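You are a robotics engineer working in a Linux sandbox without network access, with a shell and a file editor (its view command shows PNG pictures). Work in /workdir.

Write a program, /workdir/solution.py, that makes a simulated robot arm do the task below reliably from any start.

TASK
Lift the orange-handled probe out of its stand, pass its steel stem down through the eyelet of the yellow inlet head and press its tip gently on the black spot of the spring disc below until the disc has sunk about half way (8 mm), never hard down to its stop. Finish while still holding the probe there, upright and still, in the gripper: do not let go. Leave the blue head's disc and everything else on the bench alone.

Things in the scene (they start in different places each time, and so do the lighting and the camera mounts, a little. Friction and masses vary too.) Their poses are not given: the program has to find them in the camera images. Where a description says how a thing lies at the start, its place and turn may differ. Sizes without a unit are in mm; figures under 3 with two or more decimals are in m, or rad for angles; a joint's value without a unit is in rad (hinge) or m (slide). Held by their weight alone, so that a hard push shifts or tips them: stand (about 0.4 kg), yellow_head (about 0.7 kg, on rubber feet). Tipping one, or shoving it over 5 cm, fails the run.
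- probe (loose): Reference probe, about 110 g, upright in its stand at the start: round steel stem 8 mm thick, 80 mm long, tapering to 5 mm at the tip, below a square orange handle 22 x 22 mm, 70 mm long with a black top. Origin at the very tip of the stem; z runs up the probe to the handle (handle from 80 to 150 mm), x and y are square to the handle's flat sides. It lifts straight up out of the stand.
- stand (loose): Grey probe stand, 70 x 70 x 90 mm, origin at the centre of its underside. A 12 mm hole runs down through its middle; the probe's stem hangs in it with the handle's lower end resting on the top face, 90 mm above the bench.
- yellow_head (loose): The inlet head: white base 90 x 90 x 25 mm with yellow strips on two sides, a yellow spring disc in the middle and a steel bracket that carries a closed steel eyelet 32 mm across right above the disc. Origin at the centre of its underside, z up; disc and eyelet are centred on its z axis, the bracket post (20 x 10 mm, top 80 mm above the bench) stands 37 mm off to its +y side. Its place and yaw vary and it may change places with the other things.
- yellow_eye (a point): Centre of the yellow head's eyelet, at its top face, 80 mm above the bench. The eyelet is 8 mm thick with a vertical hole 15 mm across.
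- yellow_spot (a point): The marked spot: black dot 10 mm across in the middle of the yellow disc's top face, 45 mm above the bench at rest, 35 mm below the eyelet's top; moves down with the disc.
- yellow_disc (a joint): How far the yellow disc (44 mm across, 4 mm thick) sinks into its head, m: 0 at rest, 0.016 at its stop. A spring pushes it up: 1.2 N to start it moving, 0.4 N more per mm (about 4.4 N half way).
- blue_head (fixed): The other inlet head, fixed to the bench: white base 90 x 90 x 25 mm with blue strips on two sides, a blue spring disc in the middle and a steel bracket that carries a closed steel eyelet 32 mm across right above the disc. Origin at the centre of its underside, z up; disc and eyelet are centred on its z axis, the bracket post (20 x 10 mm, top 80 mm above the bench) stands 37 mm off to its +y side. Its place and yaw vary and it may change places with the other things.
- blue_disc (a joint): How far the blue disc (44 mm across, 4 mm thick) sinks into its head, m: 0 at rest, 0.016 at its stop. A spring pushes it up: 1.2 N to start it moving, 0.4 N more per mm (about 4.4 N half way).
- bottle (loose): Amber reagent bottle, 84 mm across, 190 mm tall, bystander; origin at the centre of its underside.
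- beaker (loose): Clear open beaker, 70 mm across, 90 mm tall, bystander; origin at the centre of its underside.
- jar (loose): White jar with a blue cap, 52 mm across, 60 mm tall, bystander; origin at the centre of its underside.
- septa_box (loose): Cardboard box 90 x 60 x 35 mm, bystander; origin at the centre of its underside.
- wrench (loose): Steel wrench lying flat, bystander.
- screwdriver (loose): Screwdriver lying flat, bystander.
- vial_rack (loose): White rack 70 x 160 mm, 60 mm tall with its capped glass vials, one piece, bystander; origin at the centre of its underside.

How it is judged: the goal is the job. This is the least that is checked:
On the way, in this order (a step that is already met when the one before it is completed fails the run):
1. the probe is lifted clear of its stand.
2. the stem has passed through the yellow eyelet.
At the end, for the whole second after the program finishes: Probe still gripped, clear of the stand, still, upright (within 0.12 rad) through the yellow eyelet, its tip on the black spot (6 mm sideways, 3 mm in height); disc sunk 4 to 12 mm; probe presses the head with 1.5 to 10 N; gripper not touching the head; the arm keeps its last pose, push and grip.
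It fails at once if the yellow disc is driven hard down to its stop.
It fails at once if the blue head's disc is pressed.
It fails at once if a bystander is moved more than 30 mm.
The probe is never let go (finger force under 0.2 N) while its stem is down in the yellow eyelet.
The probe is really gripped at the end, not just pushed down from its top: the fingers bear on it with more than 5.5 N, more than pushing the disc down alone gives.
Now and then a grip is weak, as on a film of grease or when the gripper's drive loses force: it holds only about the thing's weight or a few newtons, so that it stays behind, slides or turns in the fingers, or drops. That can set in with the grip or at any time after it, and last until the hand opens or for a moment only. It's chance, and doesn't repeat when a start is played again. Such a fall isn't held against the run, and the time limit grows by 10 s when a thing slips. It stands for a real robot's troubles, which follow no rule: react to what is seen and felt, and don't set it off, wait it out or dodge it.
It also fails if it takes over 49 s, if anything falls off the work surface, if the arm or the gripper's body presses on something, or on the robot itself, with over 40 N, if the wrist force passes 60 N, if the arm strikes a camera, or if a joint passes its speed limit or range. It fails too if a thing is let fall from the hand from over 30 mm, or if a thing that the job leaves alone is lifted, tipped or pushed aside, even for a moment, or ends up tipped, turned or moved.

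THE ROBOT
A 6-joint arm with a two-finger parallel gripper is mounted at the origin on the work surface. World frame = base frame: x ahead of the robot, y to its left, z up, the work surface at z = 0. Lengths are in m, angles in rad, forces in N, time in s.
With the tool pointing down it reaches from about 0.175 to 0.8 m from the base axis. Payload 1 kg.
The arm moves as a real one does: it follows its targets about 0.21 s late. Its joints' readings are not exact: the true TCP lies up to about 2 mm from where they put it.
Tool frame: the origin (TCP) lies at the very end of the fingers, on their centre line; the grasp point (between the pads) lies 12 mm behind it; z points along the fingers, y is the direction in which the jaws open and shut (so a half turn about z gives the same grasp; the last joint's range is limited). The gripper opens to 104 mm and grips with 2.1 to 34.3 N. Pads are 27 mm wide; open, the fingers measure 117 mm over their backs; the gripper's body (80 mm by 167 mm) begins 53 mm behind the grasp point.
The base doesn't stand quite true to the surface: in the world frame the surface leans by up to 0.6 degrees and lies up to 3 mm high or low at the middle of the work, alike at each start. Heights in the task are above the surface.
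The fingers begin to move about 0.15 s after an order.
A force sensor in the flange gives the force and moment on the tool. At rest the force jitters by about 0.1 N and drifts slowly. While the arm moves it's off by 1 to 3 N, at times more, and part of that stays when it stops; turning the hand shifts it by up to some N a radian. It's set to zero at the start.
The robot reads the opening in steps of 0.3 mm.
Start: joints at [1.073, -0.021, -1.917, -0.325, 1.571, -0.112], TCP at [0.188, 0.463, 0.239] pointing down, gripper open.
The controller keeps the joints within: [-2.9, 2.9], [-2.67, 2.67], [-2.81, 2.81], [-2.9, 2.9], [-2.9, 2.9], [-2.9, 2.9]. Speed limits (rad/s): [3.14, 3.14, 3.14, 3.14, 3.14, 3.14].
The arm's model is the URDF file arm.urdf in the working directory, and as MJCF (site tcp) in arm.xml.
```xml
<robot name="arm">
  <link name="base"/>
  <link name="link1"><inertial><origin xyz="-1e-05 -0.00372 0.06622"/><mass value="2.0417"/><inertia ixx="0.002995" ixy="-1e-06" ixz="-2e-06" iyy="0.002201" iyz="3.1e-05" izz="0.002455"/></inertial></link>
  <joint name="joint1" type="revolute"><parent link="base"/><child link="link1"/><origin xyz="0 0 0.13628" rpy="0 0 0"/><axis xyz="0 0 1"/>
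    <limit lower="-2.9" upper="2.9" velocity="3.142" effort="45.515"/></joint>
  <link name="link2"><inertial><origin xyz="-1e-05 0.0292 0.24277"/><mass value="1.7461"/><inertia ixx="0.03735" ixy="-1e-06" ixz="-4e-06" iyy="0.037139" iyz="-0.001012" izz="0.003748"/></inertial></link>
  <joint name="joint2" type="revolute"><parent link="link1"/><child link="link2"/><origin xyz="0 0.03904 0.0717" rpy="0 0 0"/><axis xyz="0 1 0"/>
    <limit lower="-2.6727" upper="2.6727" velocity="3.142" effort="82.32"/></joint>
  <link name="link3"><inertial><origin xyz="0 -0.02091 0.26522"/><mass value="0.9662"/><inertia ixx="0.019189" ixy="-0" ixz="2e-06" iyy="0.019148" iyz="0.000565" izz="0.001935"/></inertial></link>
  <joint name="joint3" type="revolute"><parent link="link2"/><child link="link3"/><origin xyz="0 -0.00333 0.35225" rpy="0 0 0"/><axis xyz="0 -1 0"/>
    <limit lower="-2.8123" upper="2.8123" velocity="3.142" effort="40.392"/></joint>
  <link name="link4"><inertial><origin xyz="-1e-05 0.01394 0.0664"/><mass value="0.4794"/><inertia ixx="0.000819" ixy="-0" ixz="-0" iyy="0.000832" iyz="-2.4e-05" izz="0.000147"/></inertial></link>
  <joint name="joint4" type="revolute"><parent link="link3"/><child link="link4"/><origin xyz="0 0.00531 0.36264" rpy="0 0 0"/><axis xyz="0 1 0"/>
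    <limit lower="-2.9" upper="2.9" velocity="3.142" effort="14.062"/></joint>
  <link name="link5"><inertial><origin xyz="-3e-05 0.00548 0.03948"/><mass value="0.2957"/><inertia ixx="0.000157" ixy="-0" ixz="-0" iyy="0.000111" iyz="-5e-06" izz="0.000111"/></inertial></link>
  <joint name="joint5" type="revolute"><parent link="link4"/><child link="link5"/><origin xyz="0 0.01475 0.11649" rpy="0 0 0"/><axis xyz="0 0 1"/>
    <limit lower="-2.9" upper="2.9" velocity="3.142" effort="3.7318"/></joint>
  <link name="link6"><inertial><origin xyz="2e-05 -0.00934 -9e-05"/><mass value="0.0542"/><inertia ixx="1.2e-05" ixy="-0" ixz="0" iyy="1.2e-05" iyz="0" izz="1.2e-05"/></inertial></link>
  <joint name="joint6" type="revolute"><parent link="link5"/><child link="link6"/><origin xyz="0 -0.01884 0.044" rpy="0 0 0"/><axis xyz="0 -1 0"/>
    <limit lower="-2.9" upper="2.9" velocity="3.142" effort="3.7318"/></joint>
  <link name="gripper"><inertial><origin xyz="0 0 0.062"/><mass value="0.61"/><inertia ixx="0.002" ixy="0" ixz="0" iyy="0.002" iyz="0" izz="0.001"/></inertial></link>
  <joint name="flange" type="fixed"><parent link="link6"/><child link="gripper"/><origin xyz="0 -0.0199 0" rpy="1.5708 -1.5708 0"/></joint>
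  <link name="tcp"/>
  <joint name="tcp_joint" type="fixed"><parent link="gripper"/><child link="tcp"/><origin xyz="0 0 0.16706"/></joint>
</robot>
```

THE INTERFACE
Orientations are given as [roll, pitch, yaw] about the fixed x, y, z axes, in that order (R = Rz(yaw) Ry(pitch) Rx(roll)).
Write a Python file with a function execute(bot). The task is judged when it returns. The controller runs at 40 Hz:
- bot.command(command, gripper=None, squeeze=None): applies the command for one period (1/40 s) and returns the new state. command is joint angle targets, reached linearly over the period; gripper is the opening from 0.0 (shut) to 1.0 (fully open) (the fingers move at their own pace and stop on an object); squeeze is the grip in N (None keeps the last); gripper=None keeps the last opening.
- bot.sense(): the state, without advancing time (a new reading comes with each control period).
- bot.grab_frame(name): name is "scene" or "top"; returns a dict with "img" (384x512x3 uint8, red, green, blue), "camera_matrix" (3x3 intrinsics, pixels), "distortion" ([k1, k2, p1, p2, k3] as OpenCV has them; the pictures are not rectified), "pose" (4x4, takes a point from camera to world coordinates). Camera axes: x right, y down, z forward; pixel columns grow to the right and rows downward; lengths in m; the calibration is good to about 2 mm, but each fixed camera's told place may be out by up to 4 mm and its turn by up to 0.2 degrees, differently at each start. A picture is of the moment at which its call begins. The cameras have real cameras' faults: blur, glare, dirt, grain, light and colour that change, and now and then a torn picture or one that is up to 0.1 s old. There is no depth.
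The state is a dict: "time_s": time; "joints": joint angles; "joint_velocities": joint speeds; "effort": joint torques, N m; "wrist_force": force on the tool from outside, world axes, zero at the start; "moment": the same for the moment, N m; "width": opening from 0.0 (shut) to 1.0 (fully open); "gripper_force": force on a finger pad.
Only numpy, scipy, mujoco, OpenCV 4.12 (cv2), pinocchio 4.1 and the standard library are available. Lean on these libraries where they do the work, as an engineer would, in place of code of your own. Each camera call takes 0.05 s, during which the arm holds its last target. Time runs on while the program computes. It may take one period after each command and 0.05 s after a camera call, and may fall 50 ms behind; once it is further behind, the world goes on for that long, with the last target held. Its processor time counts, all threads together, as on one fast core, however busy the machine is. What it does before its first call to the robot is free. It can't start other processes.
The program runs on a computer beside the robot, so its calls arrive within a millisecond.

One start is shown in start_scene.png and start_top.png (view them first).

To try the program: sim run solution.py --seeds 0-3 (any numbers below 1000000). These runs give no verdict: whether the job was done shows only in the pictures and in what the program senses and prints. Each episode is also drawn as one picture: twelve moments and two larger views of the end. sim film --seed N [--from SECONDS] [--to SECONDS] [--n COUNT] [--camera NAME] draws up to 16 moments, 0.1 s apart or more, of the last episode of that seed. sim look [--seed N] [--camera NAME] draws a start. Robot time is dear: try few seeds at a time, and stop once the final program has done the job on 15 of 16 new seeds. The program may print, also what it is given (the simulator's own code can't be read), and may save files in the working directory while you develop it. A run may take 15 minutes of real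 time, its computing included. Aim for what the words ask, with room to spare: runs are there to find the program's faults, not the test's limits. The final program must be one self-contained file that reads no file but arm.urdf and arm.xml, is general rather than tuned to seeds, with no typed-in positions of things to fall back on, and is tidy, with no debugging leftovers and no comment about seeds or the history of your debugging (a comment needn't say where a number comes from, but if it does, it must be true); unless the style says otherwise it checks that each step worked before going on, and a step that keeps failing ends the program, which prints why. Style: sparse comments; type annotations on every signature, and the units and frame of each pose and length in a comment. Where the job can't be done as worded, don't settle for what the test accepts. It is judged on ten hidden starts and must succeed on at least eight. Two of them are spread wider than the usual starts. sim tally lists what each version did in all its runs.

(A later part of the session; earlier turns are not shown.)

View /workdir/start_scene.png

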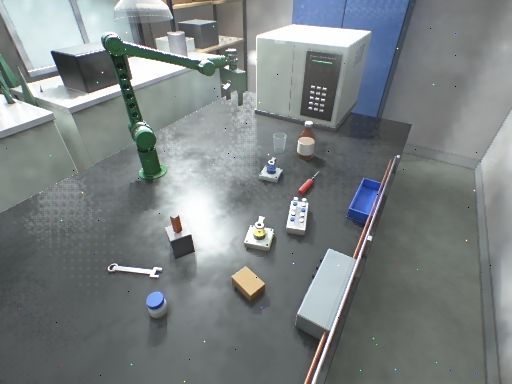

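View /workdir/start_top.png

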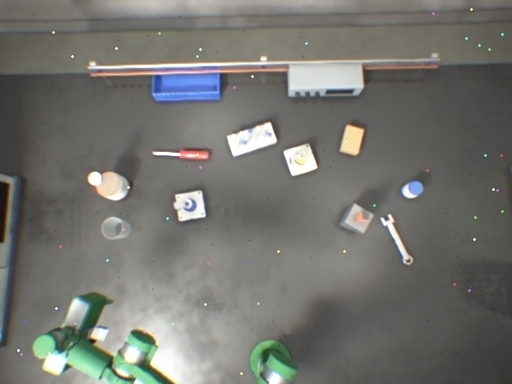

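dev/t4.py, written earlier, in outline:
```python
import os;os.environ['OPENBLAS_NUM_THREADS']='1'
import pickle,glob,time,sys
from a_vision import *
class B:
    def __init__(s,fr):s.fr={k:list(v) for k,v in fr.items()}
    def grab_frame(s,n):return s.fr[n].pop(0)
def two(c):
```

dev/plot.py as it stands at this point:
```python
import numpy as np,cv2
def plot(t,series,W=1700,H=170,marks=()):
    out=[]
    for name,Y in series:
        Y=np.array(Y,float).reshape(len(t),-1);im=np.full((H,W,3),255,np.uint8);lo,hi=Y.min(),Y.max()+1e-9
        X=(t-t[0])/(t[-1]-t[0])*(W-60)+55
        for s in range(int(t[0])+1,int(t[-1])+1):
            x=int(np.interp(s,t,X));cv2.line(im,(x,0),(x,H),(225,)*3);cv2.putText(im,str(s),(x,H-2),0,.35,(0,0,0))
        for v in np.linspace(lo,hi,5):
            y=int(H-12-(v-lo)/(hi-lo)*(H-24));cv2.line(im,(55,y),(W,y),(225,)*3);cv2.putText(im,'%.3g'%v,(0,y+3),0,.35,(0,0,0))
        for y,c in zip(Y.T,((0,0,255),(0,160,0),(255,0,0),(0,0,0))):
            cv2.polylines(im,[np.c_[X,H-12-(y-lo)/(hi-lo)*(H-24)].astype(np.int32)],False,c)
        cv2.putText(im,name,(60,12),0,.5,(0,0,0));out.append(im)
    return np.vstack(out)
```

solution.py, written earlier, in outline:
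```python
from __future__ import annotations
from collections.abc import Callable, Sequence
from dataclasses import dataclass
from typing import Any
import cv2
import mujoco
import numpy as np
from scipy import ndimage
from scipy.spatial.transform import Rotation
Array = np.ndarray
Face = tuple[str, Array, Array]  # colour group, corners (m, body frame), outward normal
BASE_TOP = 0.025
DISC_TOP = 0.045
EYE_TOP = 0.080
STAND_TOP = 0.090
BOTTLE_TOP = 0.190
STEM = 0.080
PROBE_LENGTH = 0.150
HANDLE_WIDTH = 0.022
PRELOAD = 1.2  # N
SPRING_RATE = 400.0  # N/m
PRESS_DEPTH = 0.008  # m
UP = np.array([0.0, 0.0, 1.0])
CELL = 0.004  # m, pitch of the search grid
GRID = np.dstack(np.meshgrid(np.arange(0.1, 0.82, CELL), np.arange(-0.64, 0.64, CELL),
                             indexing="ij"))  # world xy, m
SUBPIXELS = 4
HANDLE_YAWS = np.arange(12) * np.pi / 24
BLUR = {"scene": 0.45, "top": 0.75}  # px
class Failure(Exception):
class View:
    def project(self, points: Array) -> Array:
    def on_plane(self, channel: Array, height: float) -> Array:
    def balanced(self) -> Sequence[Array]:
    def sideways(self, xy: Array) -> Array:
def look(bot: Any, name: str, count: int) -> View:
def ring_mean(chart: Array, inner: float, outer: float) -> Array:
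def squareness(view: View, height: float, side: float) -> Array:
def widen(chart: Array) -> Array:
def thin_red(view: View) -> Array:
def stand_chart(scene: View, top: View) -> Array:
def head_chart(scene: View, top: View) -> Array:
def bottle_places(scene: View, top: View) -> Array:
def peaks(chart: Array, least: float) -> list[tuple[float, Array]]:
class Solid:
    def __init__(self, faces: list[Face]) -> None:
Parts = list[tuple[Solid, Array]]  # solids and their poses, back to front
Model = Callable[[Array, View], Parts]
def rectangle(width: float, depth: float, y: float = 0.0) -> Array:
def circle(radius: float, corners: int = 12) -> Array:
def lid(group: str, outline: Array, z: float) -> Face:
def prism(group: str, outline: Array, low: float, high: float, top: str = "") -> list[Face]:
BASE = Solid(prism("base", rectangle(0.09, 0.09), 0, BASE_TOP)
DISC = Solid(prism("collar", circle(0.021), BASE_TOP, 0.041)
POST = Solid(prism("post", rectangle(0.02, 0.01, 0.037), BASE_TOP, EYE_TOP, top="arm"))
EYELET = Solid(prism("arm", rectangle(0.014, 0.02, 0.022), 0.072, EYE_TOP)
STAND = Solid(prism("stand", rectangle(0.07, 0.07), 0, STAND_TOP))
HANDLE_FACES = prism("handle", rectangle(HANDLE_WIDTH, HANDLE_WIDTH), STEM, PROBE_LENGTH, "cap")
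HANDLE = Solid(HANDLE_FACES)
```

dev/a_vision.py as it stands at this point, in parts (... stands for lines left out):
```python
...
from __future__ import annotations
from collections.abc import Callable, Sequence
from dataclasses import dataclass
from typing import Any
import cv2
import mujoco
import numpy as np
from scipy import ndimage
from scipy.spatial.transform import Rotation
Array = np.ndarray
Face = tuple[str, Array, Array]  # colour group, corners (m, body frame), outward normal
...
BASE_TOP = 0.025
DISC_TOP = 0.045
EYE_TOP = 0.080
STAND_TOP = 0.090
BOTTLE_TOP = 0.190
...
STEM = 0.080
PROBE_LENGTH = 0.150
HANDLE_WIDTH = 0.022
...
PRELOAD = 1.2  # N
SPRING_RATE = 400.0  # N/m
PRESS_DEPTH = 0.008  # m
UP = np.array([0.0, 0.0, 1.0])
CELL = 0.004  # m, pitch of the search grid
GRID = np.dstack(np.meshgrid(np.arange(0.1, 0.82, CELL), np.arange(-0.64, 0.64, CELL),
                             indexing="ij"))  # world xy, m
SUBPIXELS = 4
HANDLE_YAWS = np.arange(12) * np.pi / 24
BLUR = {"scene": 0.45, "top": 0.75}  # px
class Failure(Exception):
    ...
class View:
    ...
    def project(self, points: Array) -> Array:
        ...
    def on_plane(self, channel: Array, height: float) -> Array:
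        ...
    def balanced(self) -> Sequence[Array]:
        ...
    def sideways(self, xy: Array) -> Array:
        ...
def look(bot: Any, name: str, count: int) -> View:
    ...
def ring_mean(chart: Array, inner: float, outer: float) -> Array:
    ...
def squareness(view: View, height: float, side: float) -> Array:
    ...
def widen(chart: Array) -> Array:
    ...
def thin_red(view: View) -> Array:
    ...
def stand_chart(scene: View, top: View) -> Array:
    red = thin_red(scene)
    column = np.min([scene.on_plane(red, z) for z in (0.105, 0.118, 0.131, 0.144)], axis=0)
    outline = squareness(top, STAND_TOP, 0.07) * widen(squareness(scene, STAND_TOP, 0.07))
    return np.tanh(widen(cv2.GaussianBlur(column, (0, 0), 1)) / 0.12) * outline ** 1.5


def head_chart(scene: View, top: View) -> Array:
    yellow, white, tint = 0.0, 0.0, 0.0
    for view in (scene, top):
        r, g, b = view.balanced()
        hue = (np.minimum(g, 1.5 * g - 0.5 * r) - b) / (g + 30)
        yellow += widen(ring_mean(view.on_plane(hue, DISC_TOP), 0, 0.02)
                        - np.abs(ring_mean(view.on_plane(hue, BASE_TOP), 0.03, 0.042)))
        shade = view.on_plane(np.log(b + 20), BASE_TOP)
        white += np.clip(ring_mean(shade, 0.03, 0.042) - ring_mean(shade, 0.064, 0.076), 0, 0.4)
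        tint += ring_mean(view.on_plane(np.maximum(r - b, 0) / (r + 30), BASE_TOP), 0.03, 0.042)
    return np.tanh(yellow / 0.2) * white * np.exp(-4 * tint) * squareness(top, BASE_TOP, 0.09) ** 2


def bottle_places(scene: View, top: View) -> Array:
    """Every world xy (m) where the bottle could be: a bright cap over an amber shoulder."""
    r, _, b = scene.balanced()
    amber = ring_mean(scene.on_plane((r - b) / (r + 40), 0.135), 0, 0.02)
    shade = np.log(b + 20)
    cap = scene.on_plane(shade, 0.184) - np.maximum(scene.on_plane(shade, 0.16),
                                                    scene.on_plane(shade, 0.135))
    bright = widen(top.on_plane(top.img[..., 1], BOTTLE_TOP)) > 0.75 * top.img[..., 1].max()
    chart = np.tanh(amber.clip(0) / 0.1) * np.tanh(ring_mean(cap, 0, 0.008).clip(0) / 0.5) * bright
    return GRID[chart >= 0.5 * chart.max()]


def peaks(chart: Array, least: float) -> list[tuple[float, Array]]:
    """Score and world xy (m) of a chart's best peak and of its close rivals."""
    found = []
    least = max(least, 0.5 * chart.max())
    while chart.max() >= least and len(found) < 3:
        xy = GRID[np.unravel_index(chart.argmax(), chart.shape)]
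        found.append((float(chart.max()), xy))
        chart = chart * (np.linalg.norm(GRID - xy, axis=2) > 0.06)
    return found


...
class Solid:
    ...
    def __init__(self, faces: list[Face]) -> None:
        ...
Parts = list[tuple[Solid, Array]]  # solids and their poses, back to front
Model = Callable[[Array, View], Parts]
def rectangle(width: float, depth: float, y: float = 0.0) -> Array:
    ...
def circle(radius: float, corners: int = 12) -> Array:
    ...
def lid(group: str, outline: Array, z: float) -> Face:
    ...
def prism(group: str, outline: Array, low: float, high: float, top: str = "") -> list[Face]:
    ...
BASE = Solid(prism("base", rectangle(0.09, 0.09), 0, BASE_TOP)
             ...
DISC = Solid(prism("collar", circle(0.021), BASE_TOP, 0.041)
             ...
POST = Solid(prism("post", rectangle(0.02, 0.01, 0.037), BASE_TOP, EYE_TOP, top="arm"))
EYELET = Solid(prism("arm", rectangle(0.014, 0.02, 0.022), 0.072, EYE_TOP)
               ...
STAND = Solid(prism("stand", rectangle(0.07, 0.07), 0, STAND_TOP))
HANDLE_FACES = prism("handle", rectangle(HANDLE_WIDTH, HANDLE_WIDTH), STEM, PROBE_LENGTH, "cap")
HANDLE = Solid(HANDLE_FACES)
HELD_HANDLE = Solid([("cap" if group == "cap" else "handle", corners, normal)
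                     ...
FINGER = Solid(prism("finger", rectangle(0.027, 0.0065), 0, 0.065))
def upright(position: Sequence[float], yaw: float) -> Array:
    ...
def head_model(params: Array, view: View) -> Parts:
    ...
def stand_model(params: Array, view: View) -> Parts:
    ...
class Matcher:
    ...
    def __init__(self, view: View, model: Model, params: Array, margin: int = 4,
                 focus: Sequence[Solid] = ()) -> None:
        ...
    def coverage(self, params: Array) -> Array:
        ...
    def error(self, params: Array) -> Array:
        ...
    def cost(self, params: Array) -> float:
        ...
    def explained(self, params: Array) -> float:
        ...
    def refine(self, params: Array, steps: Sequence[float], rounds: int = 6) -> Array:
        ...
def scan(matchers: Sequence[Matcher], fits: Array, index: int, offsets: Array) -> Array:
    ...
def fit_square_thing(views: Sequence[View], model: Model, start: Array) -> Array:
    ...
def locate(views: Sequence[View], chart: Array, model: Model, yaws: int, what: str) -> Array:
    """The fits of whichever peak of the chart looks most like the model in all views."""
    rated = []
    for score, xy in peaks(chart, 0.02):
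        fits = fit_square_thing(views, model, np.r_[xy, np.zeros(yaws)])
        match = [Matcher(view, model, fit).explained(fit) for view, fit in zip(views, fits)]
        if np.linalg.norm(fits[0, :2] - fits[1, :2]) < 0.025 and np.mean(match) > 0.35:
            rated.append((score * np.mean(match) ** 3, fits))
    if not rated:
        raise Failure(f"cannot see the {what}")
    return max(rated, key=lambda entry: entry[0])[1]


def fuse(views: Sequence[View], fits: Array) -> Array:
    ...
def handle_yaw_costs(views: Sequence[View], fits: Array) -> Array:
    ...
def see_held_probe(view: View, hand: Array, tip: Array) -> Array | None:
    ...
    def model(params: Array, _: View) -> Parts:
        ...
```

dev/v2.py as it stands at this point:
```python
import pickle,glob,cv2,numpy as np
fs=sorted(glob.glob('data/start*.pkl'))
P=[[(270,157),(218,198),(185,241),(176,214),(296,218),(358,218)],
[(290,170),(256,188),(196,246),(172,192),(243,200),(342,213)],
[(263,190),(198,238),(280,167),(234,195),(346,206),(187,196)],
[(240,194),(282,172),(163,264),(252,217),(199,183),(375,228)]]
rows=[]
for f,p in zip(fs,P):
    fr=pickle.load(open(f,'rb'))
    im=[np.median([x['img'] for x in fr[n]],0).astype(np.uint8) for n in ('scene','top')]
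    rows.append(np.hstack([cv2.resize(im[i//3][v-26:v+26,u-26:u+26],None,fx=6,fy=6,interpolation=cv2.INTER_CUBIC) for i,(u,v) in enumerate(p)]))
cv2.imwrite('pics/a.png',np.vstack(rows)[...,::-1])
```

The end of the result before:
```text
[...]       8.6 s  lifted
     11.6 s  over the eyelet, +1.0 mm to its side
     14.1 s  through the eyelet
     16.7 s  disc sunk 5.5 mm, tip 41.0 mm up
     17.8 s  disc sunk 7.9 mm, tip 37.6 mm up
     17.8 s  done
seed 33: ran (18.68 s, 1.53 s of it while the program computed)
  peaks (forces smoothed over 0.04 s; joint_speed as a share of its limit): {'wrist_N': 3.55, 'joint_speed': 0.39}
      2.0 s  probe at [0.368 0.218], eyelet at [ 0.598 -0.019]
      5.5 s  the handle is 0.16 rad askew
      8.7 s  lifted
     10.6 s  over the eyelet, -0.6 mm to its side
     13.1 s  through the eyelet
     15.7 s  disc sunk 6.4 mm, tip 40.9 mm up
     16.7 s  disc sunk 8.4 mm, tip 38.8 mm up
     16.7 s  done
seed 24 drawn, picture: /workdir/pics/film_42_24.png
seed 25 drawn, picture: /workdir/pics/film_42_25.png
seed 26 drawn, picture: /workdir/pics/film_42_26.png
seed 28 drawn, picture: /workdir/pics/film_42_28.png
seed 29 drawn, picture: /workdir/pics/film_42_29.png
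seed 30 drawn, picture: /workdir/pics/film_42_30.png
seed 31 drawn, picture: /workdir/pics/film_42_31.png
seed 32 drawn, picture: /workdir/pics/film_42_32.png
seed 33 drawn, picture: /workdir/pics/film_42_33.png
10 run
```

```bash
cd /workdir; cat > dev/conv.py <<'E'
import pickle,glob,os
for f in glob.glob('data/L*.pkl'):
    s=int(f[6:-4]);o='data/s%02d.pkl'%s
    if not os.path.exists(o):
        log,fr=pickle.load(open(f,'rb'))
        pickle.dump({n:[x[2] for x in fr[:10] if x[0]==n] for n in('scene','top')},open(o,'wb'))
E
python3 dev/conv.py; cat > dev/t6.py <<'E'
from t4 import *
b=B(pickle.load(open('data/s%s.pkl'%sys.argv[1],'rb')));V=sc,tp=look(b,'scene',5),look(b,'top',5)
c=head_chart(sc,tp);print(two(c),two(stand_chart(sc,tp)))
for sco,xy in peaks(c,0.001):
    F=fit_square_thing(V,head_model,np.r_[xy,0]);print(sco,F,[Matcher(v,head_model,p).explained(p) for v,p in zip(V,F)])
cv2.imwrite('pics/b.png',cv2.resize(np.hstack([sc.img,tp.img]).astype(np.uint8)[...,::-1],None,fx=1.9,fy=1.9,interpolation=cv2.INTER_CUBIC))
E
python3 dev/t6.py 27
```

View /workdir/pics/b.png

```text
(array([ 0.688, -0.272]), array([0.019, 0.012], dtype=float32)) (array([ 0.444, -0.36 ]), array([0.341, 0.125], dtype=float32))
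0.018985256552696228 [[ 0.69  -0.267 -0.704]
 [ 0.69  -0.271 -0.692]] [0.5647789384272568, 0.4824812627376529]
0.012331043370068073 [[ 0.628  0.124 -0.345]
 [ 0.628  0.126 -0.363]] [0.5252702459631509, 0.8664810296235197]
```

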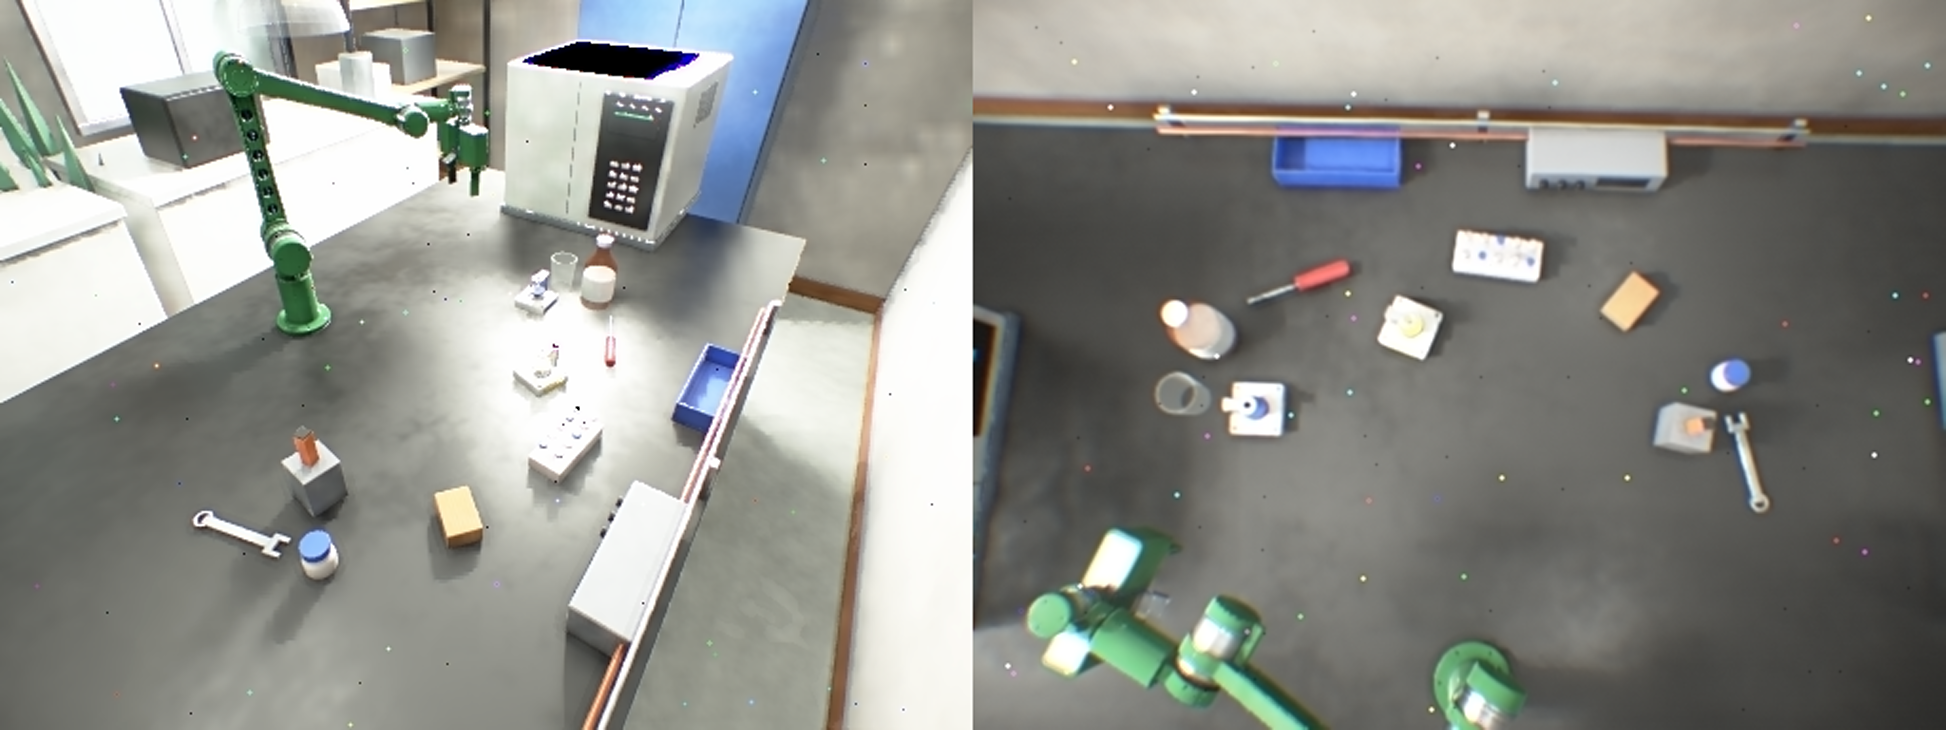

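```bash
cd /workdir; python3 - <<'E'
s=open('dev/a_vision.py').read()
a=s.index("def head_chart");b=s.index("def bottle_places")
s=s[:a]+'''def head_chart(scene: View, top: View) -> Array:
    """A yellow disc on a white square; glare may blind either camera, so one is enough."""
    chart, votes = 0.0, 0.0
    for view in (scene, top):
        r, g, b = view.balanced()
        hue = (np.minimum(g, 1.5 * g - 0.5 * r) - b) / (g + 30)
        yellow = (ring_mean(view.on_plane(hue, DISC_TOP), 0, 0.02)
                  - ring_mean(view.on_plane(hue, BASE_TOP), 0.03, 0.042))
        shade = view.on_plane(np.log(b + 20), BASE_TOP)
        white = ring_mean(shade, 0.03, 0.042) - ring_mean(shade, 0.064, 0.076)
        tint = ring_mean(view.on_plane(np.maximum(r - b, 0) / (r + 30), BASE_TOP), 0.03, 0.042)
        chart += widen(np.tanh(yellow.clip(0) / 0.1) * white.clip(0.05, 0.4) * np.exp(-8 * tint))
        votes += yellow
    return chart * (votes > 0) * squareness(top, BASE_TOP, 0.09) ** 3


'''+s[b:]
s=s.replace("peaks(chart, 0.02)","peaks(chart, 0.005)").replace("0.5 * chart.max())\n    while","0.4 * chart.max())\n    while").replace("score * np.mean(match) ** 3","score * np.mean(match) ** 4")
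open('dev/a_vision.py','w').write(s)
E
cat > dev/t7.py <<'E'
from t4 import *
from multiprocessing import Pool
def mod(v,k):
    im=v.img
    if k=='over':im=np.minimum(im*1.5+40,255)
    if k=='dim':im=im*.35+40+np.random.default_rng(0).normal(0,1.5,im.shape)
    if k=='warm':im=np.minimum(im*[1.15,1,.8],255)
    return View(im.astype(np.float32),v.matrix,v.distortion,v.pose,v.blur)
def one(f):
    b=B(pickle.load(open(f,'rb')));V=look(b,'scene',5),look(b,'top',5);out=f[6:-4];ref=None
    for ks in eval(sys.argv[1]):
        W=[mod(v,k) for v,k in zip(V,ks)];hc,sc=head_chart(*W),stand_chart(*W);r=[]
        for c,m,n in((hc,head_model,1),(sc,stand_model,2)):
            try:r.append(fuse(W,locate(W,c,m,n,'')))
            except Failure:r.append([np.nan]*2)
        r=np.array(r)
        if ref is None:ref=r;out+=f' {two(hc)[1]} {two(sc)[1]} {r.ravel()}'
        else:out+=' %s'%(np.linalg.norm(r-ref,axis=1)*1e3).round(0)
    return out
with Pool(4) as p:print('\n'.join(p.map(one,sorted(glob.glob('data/s*.pkl')))))
E
python3 dev/t7.py "[('',''),('over',''),('','over'),('dim','dim'),('warm','warm')]"
cat > dev/t8.py <<'E'
import pickle,glob,numpy as np
for f in sorted(glob.glob('data/L*.pkl')):
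    log,fr=pickle.load(open(f,'rb'))
    if not log:continue
    g=np.array([l[1]['gripper_force'] for l in log]);w=np.array([l[1]['width'] for l in log])*104
    i=np.flatnonzero(w>24)[-1]+12
    print(f,g[i:].min().round(1),g[i:].max().round(1),w[i:].min().round(1),w[i:].max().round(1))
E
python3 dev/t8.py
```

```text
00 [0.228 0.033] [0.303 0.041] [0.489 0.028 0.593 0.202] [1. 1.] [4. 2.] [0. 0.] [0. 1.]
01 [0.17  0.039] [0.42  0.092] [0.588 0.314 0.538 0.067] [0. 1.] [4. 2.] [0. 0.] [0. 0.]
02 [0.31  0.044] [0.349 0.09 ] [ 0.565  0.086  0.527 -0.293] [1. 0.] [0. 1.] [0. 0.] [0. 0.]
03 [0.171 0.023] [0.461 0.099] [ 0.474  0.318  0.46  -0.093] [0. 0.] [633.   2.] [0. 0.] [0. 0.]
04 [0.265 0.036] [0.461 0.075] [ 0.484 -0.04   0.511 -0.206] [0. 0.] [1. 1.] [0. 0.] [0. 0.]
05 [0.192 0.038] [0.449 0.09 ] [ 0.498 -0.13   0.557  0.21 ] [1. 0.] [1. 2.] [0. 0.] [0. 0.]
06 [0.35  0.029] [0.432 0.076] [ 0.586 -0.378  0.397  0.277] [0. 0.] [1. 2.] [0. 0.] [0. 0.]
07 [0.283 0.029] [0.353 0.092] [0.411 0.109 0.617 0.229] [1. 0.] [1. 1.] [0. 0.] [0. 0.]
08 [0.235 0.031] [0.327 0.199] [ 0.366  0.287  0.473 -0.221] [1. 0.] [1. 0.] [0. 0.] [0. 0.]
09 [0.182 0.025] [0.454 0.027] [ 0.458 -0.079  0.375  0.324] [1. 0.] [nan  4.] [1. 0.] [1. 0.]
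10 [0.288 0.032] [0.44  0.076] [ 0.6   -0.042  0.402  0.242] [0. 1.] [1. 4.] [0. 0.] [0. 0.]
11 [0.083 0.006] [0.303 0.011] [ 0.434  0.164  0.578 -0.276] [1. 0.] [nan nan] [0. 0.] [1. 0.]
12 [0.262 0.044] [0.392 0.1  ] [0.578 0.034 0.638 0.245] [1. 0.] [2. 6.] [0. 0.] [0. 0.]
13 [0.337 0.045] [0.41  0.084] [ 0.574 -0.066  0.486  0.316] [1. 0.] [1. 1.] [0. 0.] [0. 0.]
14 [0.148 0.044] [0.514 0.287] [ 0.561  0.347  0.435 -0.057] [1. 0.] [670.   1.] [0. 0.] [0. 0.]
15 [0.205 0.043] [0.48  0.073] [ 0.581  0.288  0.606 -0.219] [2. 0.] [356.   0.] [1. 0.] [1. 0.]
16 [0.314 0.045] [0.222 0.039] [ 0.509 -0.088  0.573  0.347] [0. 0.] [0. 2.] [0. 0.] [0. 0.]
17 [0.12  0.048] [0.269 0.179] [ 0.605  0.189  0.544 -0.241] [4. 0.] [nan  1.] [0. 0.] [0. 0.]
18 [0.055 0.024] [0.433 0.079] [ 0.607  0.334  0.404 -0.183] [5. 0.] [nan  5.] [0. 0.] [1. 0.]
19 [0.211 0.061] [0.517 0.098] [0.401 0.2   0.48  0.023] [1. 0.] [2. 0.] [0. 0.] [0. 0.]
20 [0.212 0.05 ] [0.249 0.143] [ 0.624  0.187  0.432 -0.383] [1. 0.] [2. 1.] [0. 0.] [0. 0.]
21 [0.365 0.033] [0.225 0.07 ] [ 0.414 -0.37   0.568  0.243] [0. 0.] [0. 1.] [0. 0.] [0. 0.]
22 [0.303 0.033] [0.317 0.086] [ 0.465 -0.266  0.502  0.378] [0. 0.] [2. 1.] [0. 0.] [0. 0.]
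23 [0.285 0.023] [0.44  0.099] [ 0.666 -0.016  0.507 -0.294] [1. 0.] [0. 0.] [0. 0.] [0. 0.]
24 [0.307 0.056] [0.334 0.177] [ 0.472  0.093  0.44  -0.366] [1. 0.] [0. 0.] [0. 0.] [0. 0.]
25 [0.285 0.05 ] [0.416 0.085] [0.497 0.065 0.565 0.232] [0. 0.] [0. 5.] [0. 0.] [0. 0.]
26 [0.132 0.052] [0.458 0.054] [0.606 0.26  0.614 0.002] [1. 0.] [551.   0.] [0. 0.] [0. 0.]
27 [0.196 0.066] [0.341 0.125] [ 0.628  0.125  0.446 -0.37 ] [1. 1.] [435.   1.] [0. 0.] [0. 0.]
28 [0.273 0.025] [0.366 0.172] [0.589 0.41  0.501 0.099] [1. 0.] [2. 1.] [0. 0.] [0. 0.]
29 [0.411 0.036] [0.265 0.062] [ 0.59   0.047  0.347 -0.263] [1. 0.] [0. 1.] [0. 0.] [0. 0.]
30 [0.282 0.068] [0.301 0.063] [ 0.457 -0.362  0.561  0.367] [1. 0.] [1. 1.] [0. 0.] [0. 0.]
31 [0.318 0.038] [0.402 0.089] [ 0.614 -0.052  0.577  0.135] [0. 0.] [4. 1.] [0. 0.] [0. 0.]
32 [0.272 0.052] [0.435 0.106] [ 0.633  0.264  0.424 -0.138] [1. 0.] [2. 0.] [0. 0.] [0. 0.]
33 [0.282 0.038] [0.392 0.068] [ 0.598 -0.019  0.368  0.218] [1. 0.] [1. 1.] [0. 0.] [0. 0.]
data/L15.pkl 31.9 31.9 22.0 22.0
data/L16.pkl 31.2 31.3 22.6 22.6
data/L17.pkl 31.9 31.9 22.0 22.0
data/L18.pkl 31.9 31.9 22.0 22.0
data/L19.pkl 32.0 32.0 22.0 22.0
data/L20.pkl 31.4 31.5 22.0 22.0
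data/L24.pkl 7.1 32.0 22.0 22.0
data/L25.pkl 32.0 32.0 22.0 22.0
data/L26.pkl 31.9 32.0 22.3 22.3
data/L28.pkl 31.8 31.9 22.0 22.0
data/L29.pkl 31.8 31.9 22.0 22.0
data/L30.pkl 31.9 32.0 22.0 22.0
data/L31.pkl 32.0 32.0 22.3 22.3
data/L32.pkl 31.6 31.7 22.0 22.0
data/L33.pkl 32.0 32.0 22.6 22.6
```

```bash
cd /workdir; python3 - <<'E'
s=open('dev/a_vision.py').read()
s=s.replace("""    return chart * (votes > 0) * squareness(top, BASE_TOP, 0.09) ** 3
""","""    outline = np.maximum(squareness(scene, BASE_TOP, 0.09), squareness(top, BASE_TOP, 0.09))
    return chart * (votes > 0) * outline ** 3
""")
s=s.replace("""        if np.linalg.norm(fits[0, :2] - fits[1, :2]) < 0.025 and np.mean(match) > 0.35:
            rated.append((score * np.mean(match) ** 4, fits))
""","""        if np.linalg.norm(fits[0, :2] - fits[1, :2]) > 0.022 or min(match) < 0.25:
            fits[:] = fits[np.argmax(match)]
        if max(match) > 0.45:
            rated.append((score * np.mean(match) ** 4, fits))
""")
open('dev/a_vision.py','w').write(s)
E
python3 dev/t7.py "[('',''),('over',''),('','over')]"
cat > dev/t9.py <<'E'
from t4 import *
import importlib;sys.path.insert(0,'.');import solution as so
from plot import plot
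class Fake:
    def sense(s):return {'joints':np.zeros(6)}
arm=so.Arm(Fake())
for f in sorted(glob.glob('data/L*.pkl')):
    log,fr=pickle.load(open(f,'rb'))
    if not log:continue
    t=np.array([l[1]['time_s'] for l in log]);o=[];reach=None
    for i in range(10,len(fr),3):
        p,R=arm.forward(log[np.searchsorted(t,fr[i][1])-1][1]['joints'])
        reach=reach or p[2]-.01
        v=look(B({'scene':[x[2] for x in fr[i:i+3]]}),'scene',3);tip=p-reach*UP
        q=see_held_probe(v,upright(p,np.arctan2(R[1,0],R[0,0])),tip)
        o.append([np.nan]*2 if q is None else [(q-tip)@v.sideways(tip),(q-tip)[2]])
    print(f,round(reach,3),(np.array(o).T*1e3).round(1).tolist())
ims=[]
for s in (24,29):
    log,fr=pickle.load(open(f'data/L{s}.pkl','rb'));t=np.array([l[1]['time_s'] for l in log]);g=lambda k:np.array([l[1][k] for l in log])
    P=np.array([arm.forward(q)[0] for q in g('joints')])
    ims.append(plot(t,[('F',g('wrist_force')),('M',g('moment')),('g',np.c_[g('gripper_force'),np.minimum(g('width')*104,50)]),('z',P[:,2])]))
cv2.imwrite('pics/a.png',np.vstack(ims))
E
python3 dev/t9.py
```

View /workdir/pics/a.png

```text
00 [0.228 0.045] [0.303 0.041] [0.489 0.028 0.593 0.202] [1. 1.] [4. 2.]
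01 [0.17  0.047] [0.42  0.092] [0.588 0.314 0.538 0.067] [0. 1.] [5. 2.]
02 [0.31  0.044] [0.349 0.09 ] [ 0.565  0.086  0.527 -0.293] [1. 0.] [0. 1.]
03 [0.216 0.063] [0.461 0.099] [ 0.474  0.318  0.46  -0.093] [0. 0.] [6. 2.]
04 [0.265 0.036] [0.461 0.075] [ 0.484 -0.04   0.511 -0.206] [0. 0.] [1. 1.]
05 [0.192 0.069] [0.449 0.09 ] [ 0.498 -0.13   0.557  0.21 ] [1. 0.] [1. 2.]
06 [0.35 0.03] [0.432 0.076] [ 0.586 -0.378  0.397  0.277] [0. 0.] [1. 2.]
07 [0.283 0.046] [0.353 0.092] [0.411 0.109 0.617 0.229] [1. 0.] [0. 1.]
08 [0.235 0.04 ] [0.327 0.199] [ 0.366  0.287  0.473 -0.221] [1. 0.] [4. 0.]
09 [0.233 0.057] [0.454 0.027] [ 0.458 -0.079  0.375  0.324] [1. 0.] [4. 4.]
10 [0.288 0.064] [0.44  0.076] [ 0.6   -0.042  0.402  0.242] [0. 1.] [1. 4.]
11 [0.183 0.047] [0.303 0.011] [ 0.434  0.163  0.578 -0.276] [0. 0.] [ 5. nan]
12 [0.262 0.086] [0.392 0.1  ] [0.578 0.034 0.638 0.245] [1. 0.] [3. 6.]
13 [0.337 0.054] [0.41  0.084] [ 0.574 -0.066  0.486  0.316] [1. 0.] [1. 1.]
14 [0.228 0.114] [0.514 0.287] [ 0.561  0.347  0.435 -0.057] [1. 0.] [670.   1.]
15 [0.243 0.065] [0.48  0.073] [ 0.581  0.289  0.606 -0.219] [1. 0.] [5. 0.]
16 [0.314 0.07 ] [0.222 0.039] [ 0.509 -0.088  0.573  0.347] [0. 0.] [1. 2.]
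17 [0.12  0.048] [0.269 0.179] [ 0.605  0.189  0.544 -0.241] [4. 0.] [277.   1.]
18 [0.161 0.034] [0.433 0.079] [ 0.607  0.334  0.404 -0.183] [0. 0.] [nan  5.]
19 [0.211 0.061] [0.517 0.098] [0.401 0.2   0.48  0.023] [1. 0.] [527.   0.]
20 [0.212 0.081] [0.249 0.143] [ 0.624  0.187  0.432 -0.383] [1. 0.] [2. 1.]
21 [0.365 0.041] [0.225 0.07 ] [ 0.414 -0.37   0.568  0.243] [0. 0.] [0. 1.]
22 [0.303 0.033] [0.317 0.086] [ 0.465 -0.266  0.502  0.378] [0. 0.] [2. 1.]
23 [0.285 0.029] [0.44  0.099] [ 0.666 -0.016  0.507 -0.294] [1. 0.] [0. 0.]
24 [0.307 0.056] [0.334 0.177] [ 0.472  0.093  0.44  -0.366] [1. 0.] [5. 0.]
25 [0.285 0.063] [0.416 0.085] [0.497 0.065 0.565 0.232] [0. 0.] [1. 5.]
26 [0.148 0.056] [0.458 0.054] [0.607 0.26  0.614 0.002] [1. 0.] [1. 0.]
27 [0.196 0.066] [0.341 0.125] [ 0.628  0.125  0.446 -0.37 ] [1. 1.] [nan  1.]
28 [0.273 0.055] [0.366 0.172] [0.589 0.41  0.501 0.099] [1. 0.] [2. 1.]
29 [0.411 0.036] [0.265 0.062] [ 0.59   0.047  0.347 -0.263] [1. 0.] [0. 1.]
30 [0.282 0.068] [0.301 0.063] [ 0.457 -0.362  0.561  0.367] [1. 0.] [1. 1.]
31 [0.318 0.083] [0.402 0.089] [ 0.614 -0.052  0.577  0.135] [0. 0.] [4. 1.]
32 [0.272 0.052] [0.435 0.106] [ 0.633  0.264  0.424 -0.138] [1. 0.] [2. 0.]
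33 [0.282 0.064] [0.392 0.068] [ 0.598 -0.019  0.368  0.218] [1. 0.] [1. 1.]
data/L15.pkl 0.11 [[-0.7, -1.0, 0.9, 1.2], [1.5, 2.6, 0.5, -0.1]]
data/L16.pkl 0.122 [[5.7, 6.1, 4.7, 4.2], [2.2, 0.1, -2.3, 1.0]]
data/L17.pkl 0.11 [[2.8, 2.1, 3.3, 1.3], [-0.4, -0.4, 0.2, -1.1]]
data/L18.pkl 0.11 [[2.9, 2.7, 4.1, 5.6], [-4.2, -5.5, -4.5, -4.1]]
data/L19.pkl 0.11 [[-2.6, -2.6, -2.7, -2.5], [5.7, 3.0, 2.2, 4.3]]
data/L20.pkl 0.11 [[0.7, -0.3, 1.5, 1.9], [-4.7, -2.6, -3.1, -2.2]]
data/L24.pkl 0.11 [[-0.1, -0.2, -2.2, -2.9], [-3.0, -0.2, -5.5, -10.1]]
data/L25.pkl 0.11 [[5.3, 5.3, 3.3, 3.0], [-5.8, -5.6, -3.4, -8.0]]
data/L26.pkl 0.122 [[2.3, 3.0, 2.0, 3.4], [3.4, 3.0, 3.0, 2.0]]
data/L28.pkl 0.11 [[-0.1, 0.0, 0.5, 0.0], [3.4, 3.0, 0.9, -6.0]]
data/L29.pkl 0.11 [[0.2, 0.2, 2.3, 1.2], [-6.8, -7.8, -6.2, -8.8]]
data/L30.pkl 0.122 [[2.7, 2.9, 2.3, 3.2], [-2.0, -3.4, -4.7, -5.5]]
data/L31.pkl 0.11 [[-3.4, -3.4, -3.1, -3.6], [1.6, 3.5, 1.5, 1.0]]
data/L32.pkl 0.11 [[-2.9, -3.2, -3.2, -1.6], [3.0, 4.7, -0.4, -4.0]]
data/L33.pkl 0.11 [[0.9, 1.5, 1.3, 0.2], [1.3, 3.0, 0.6, 2.9]]
```

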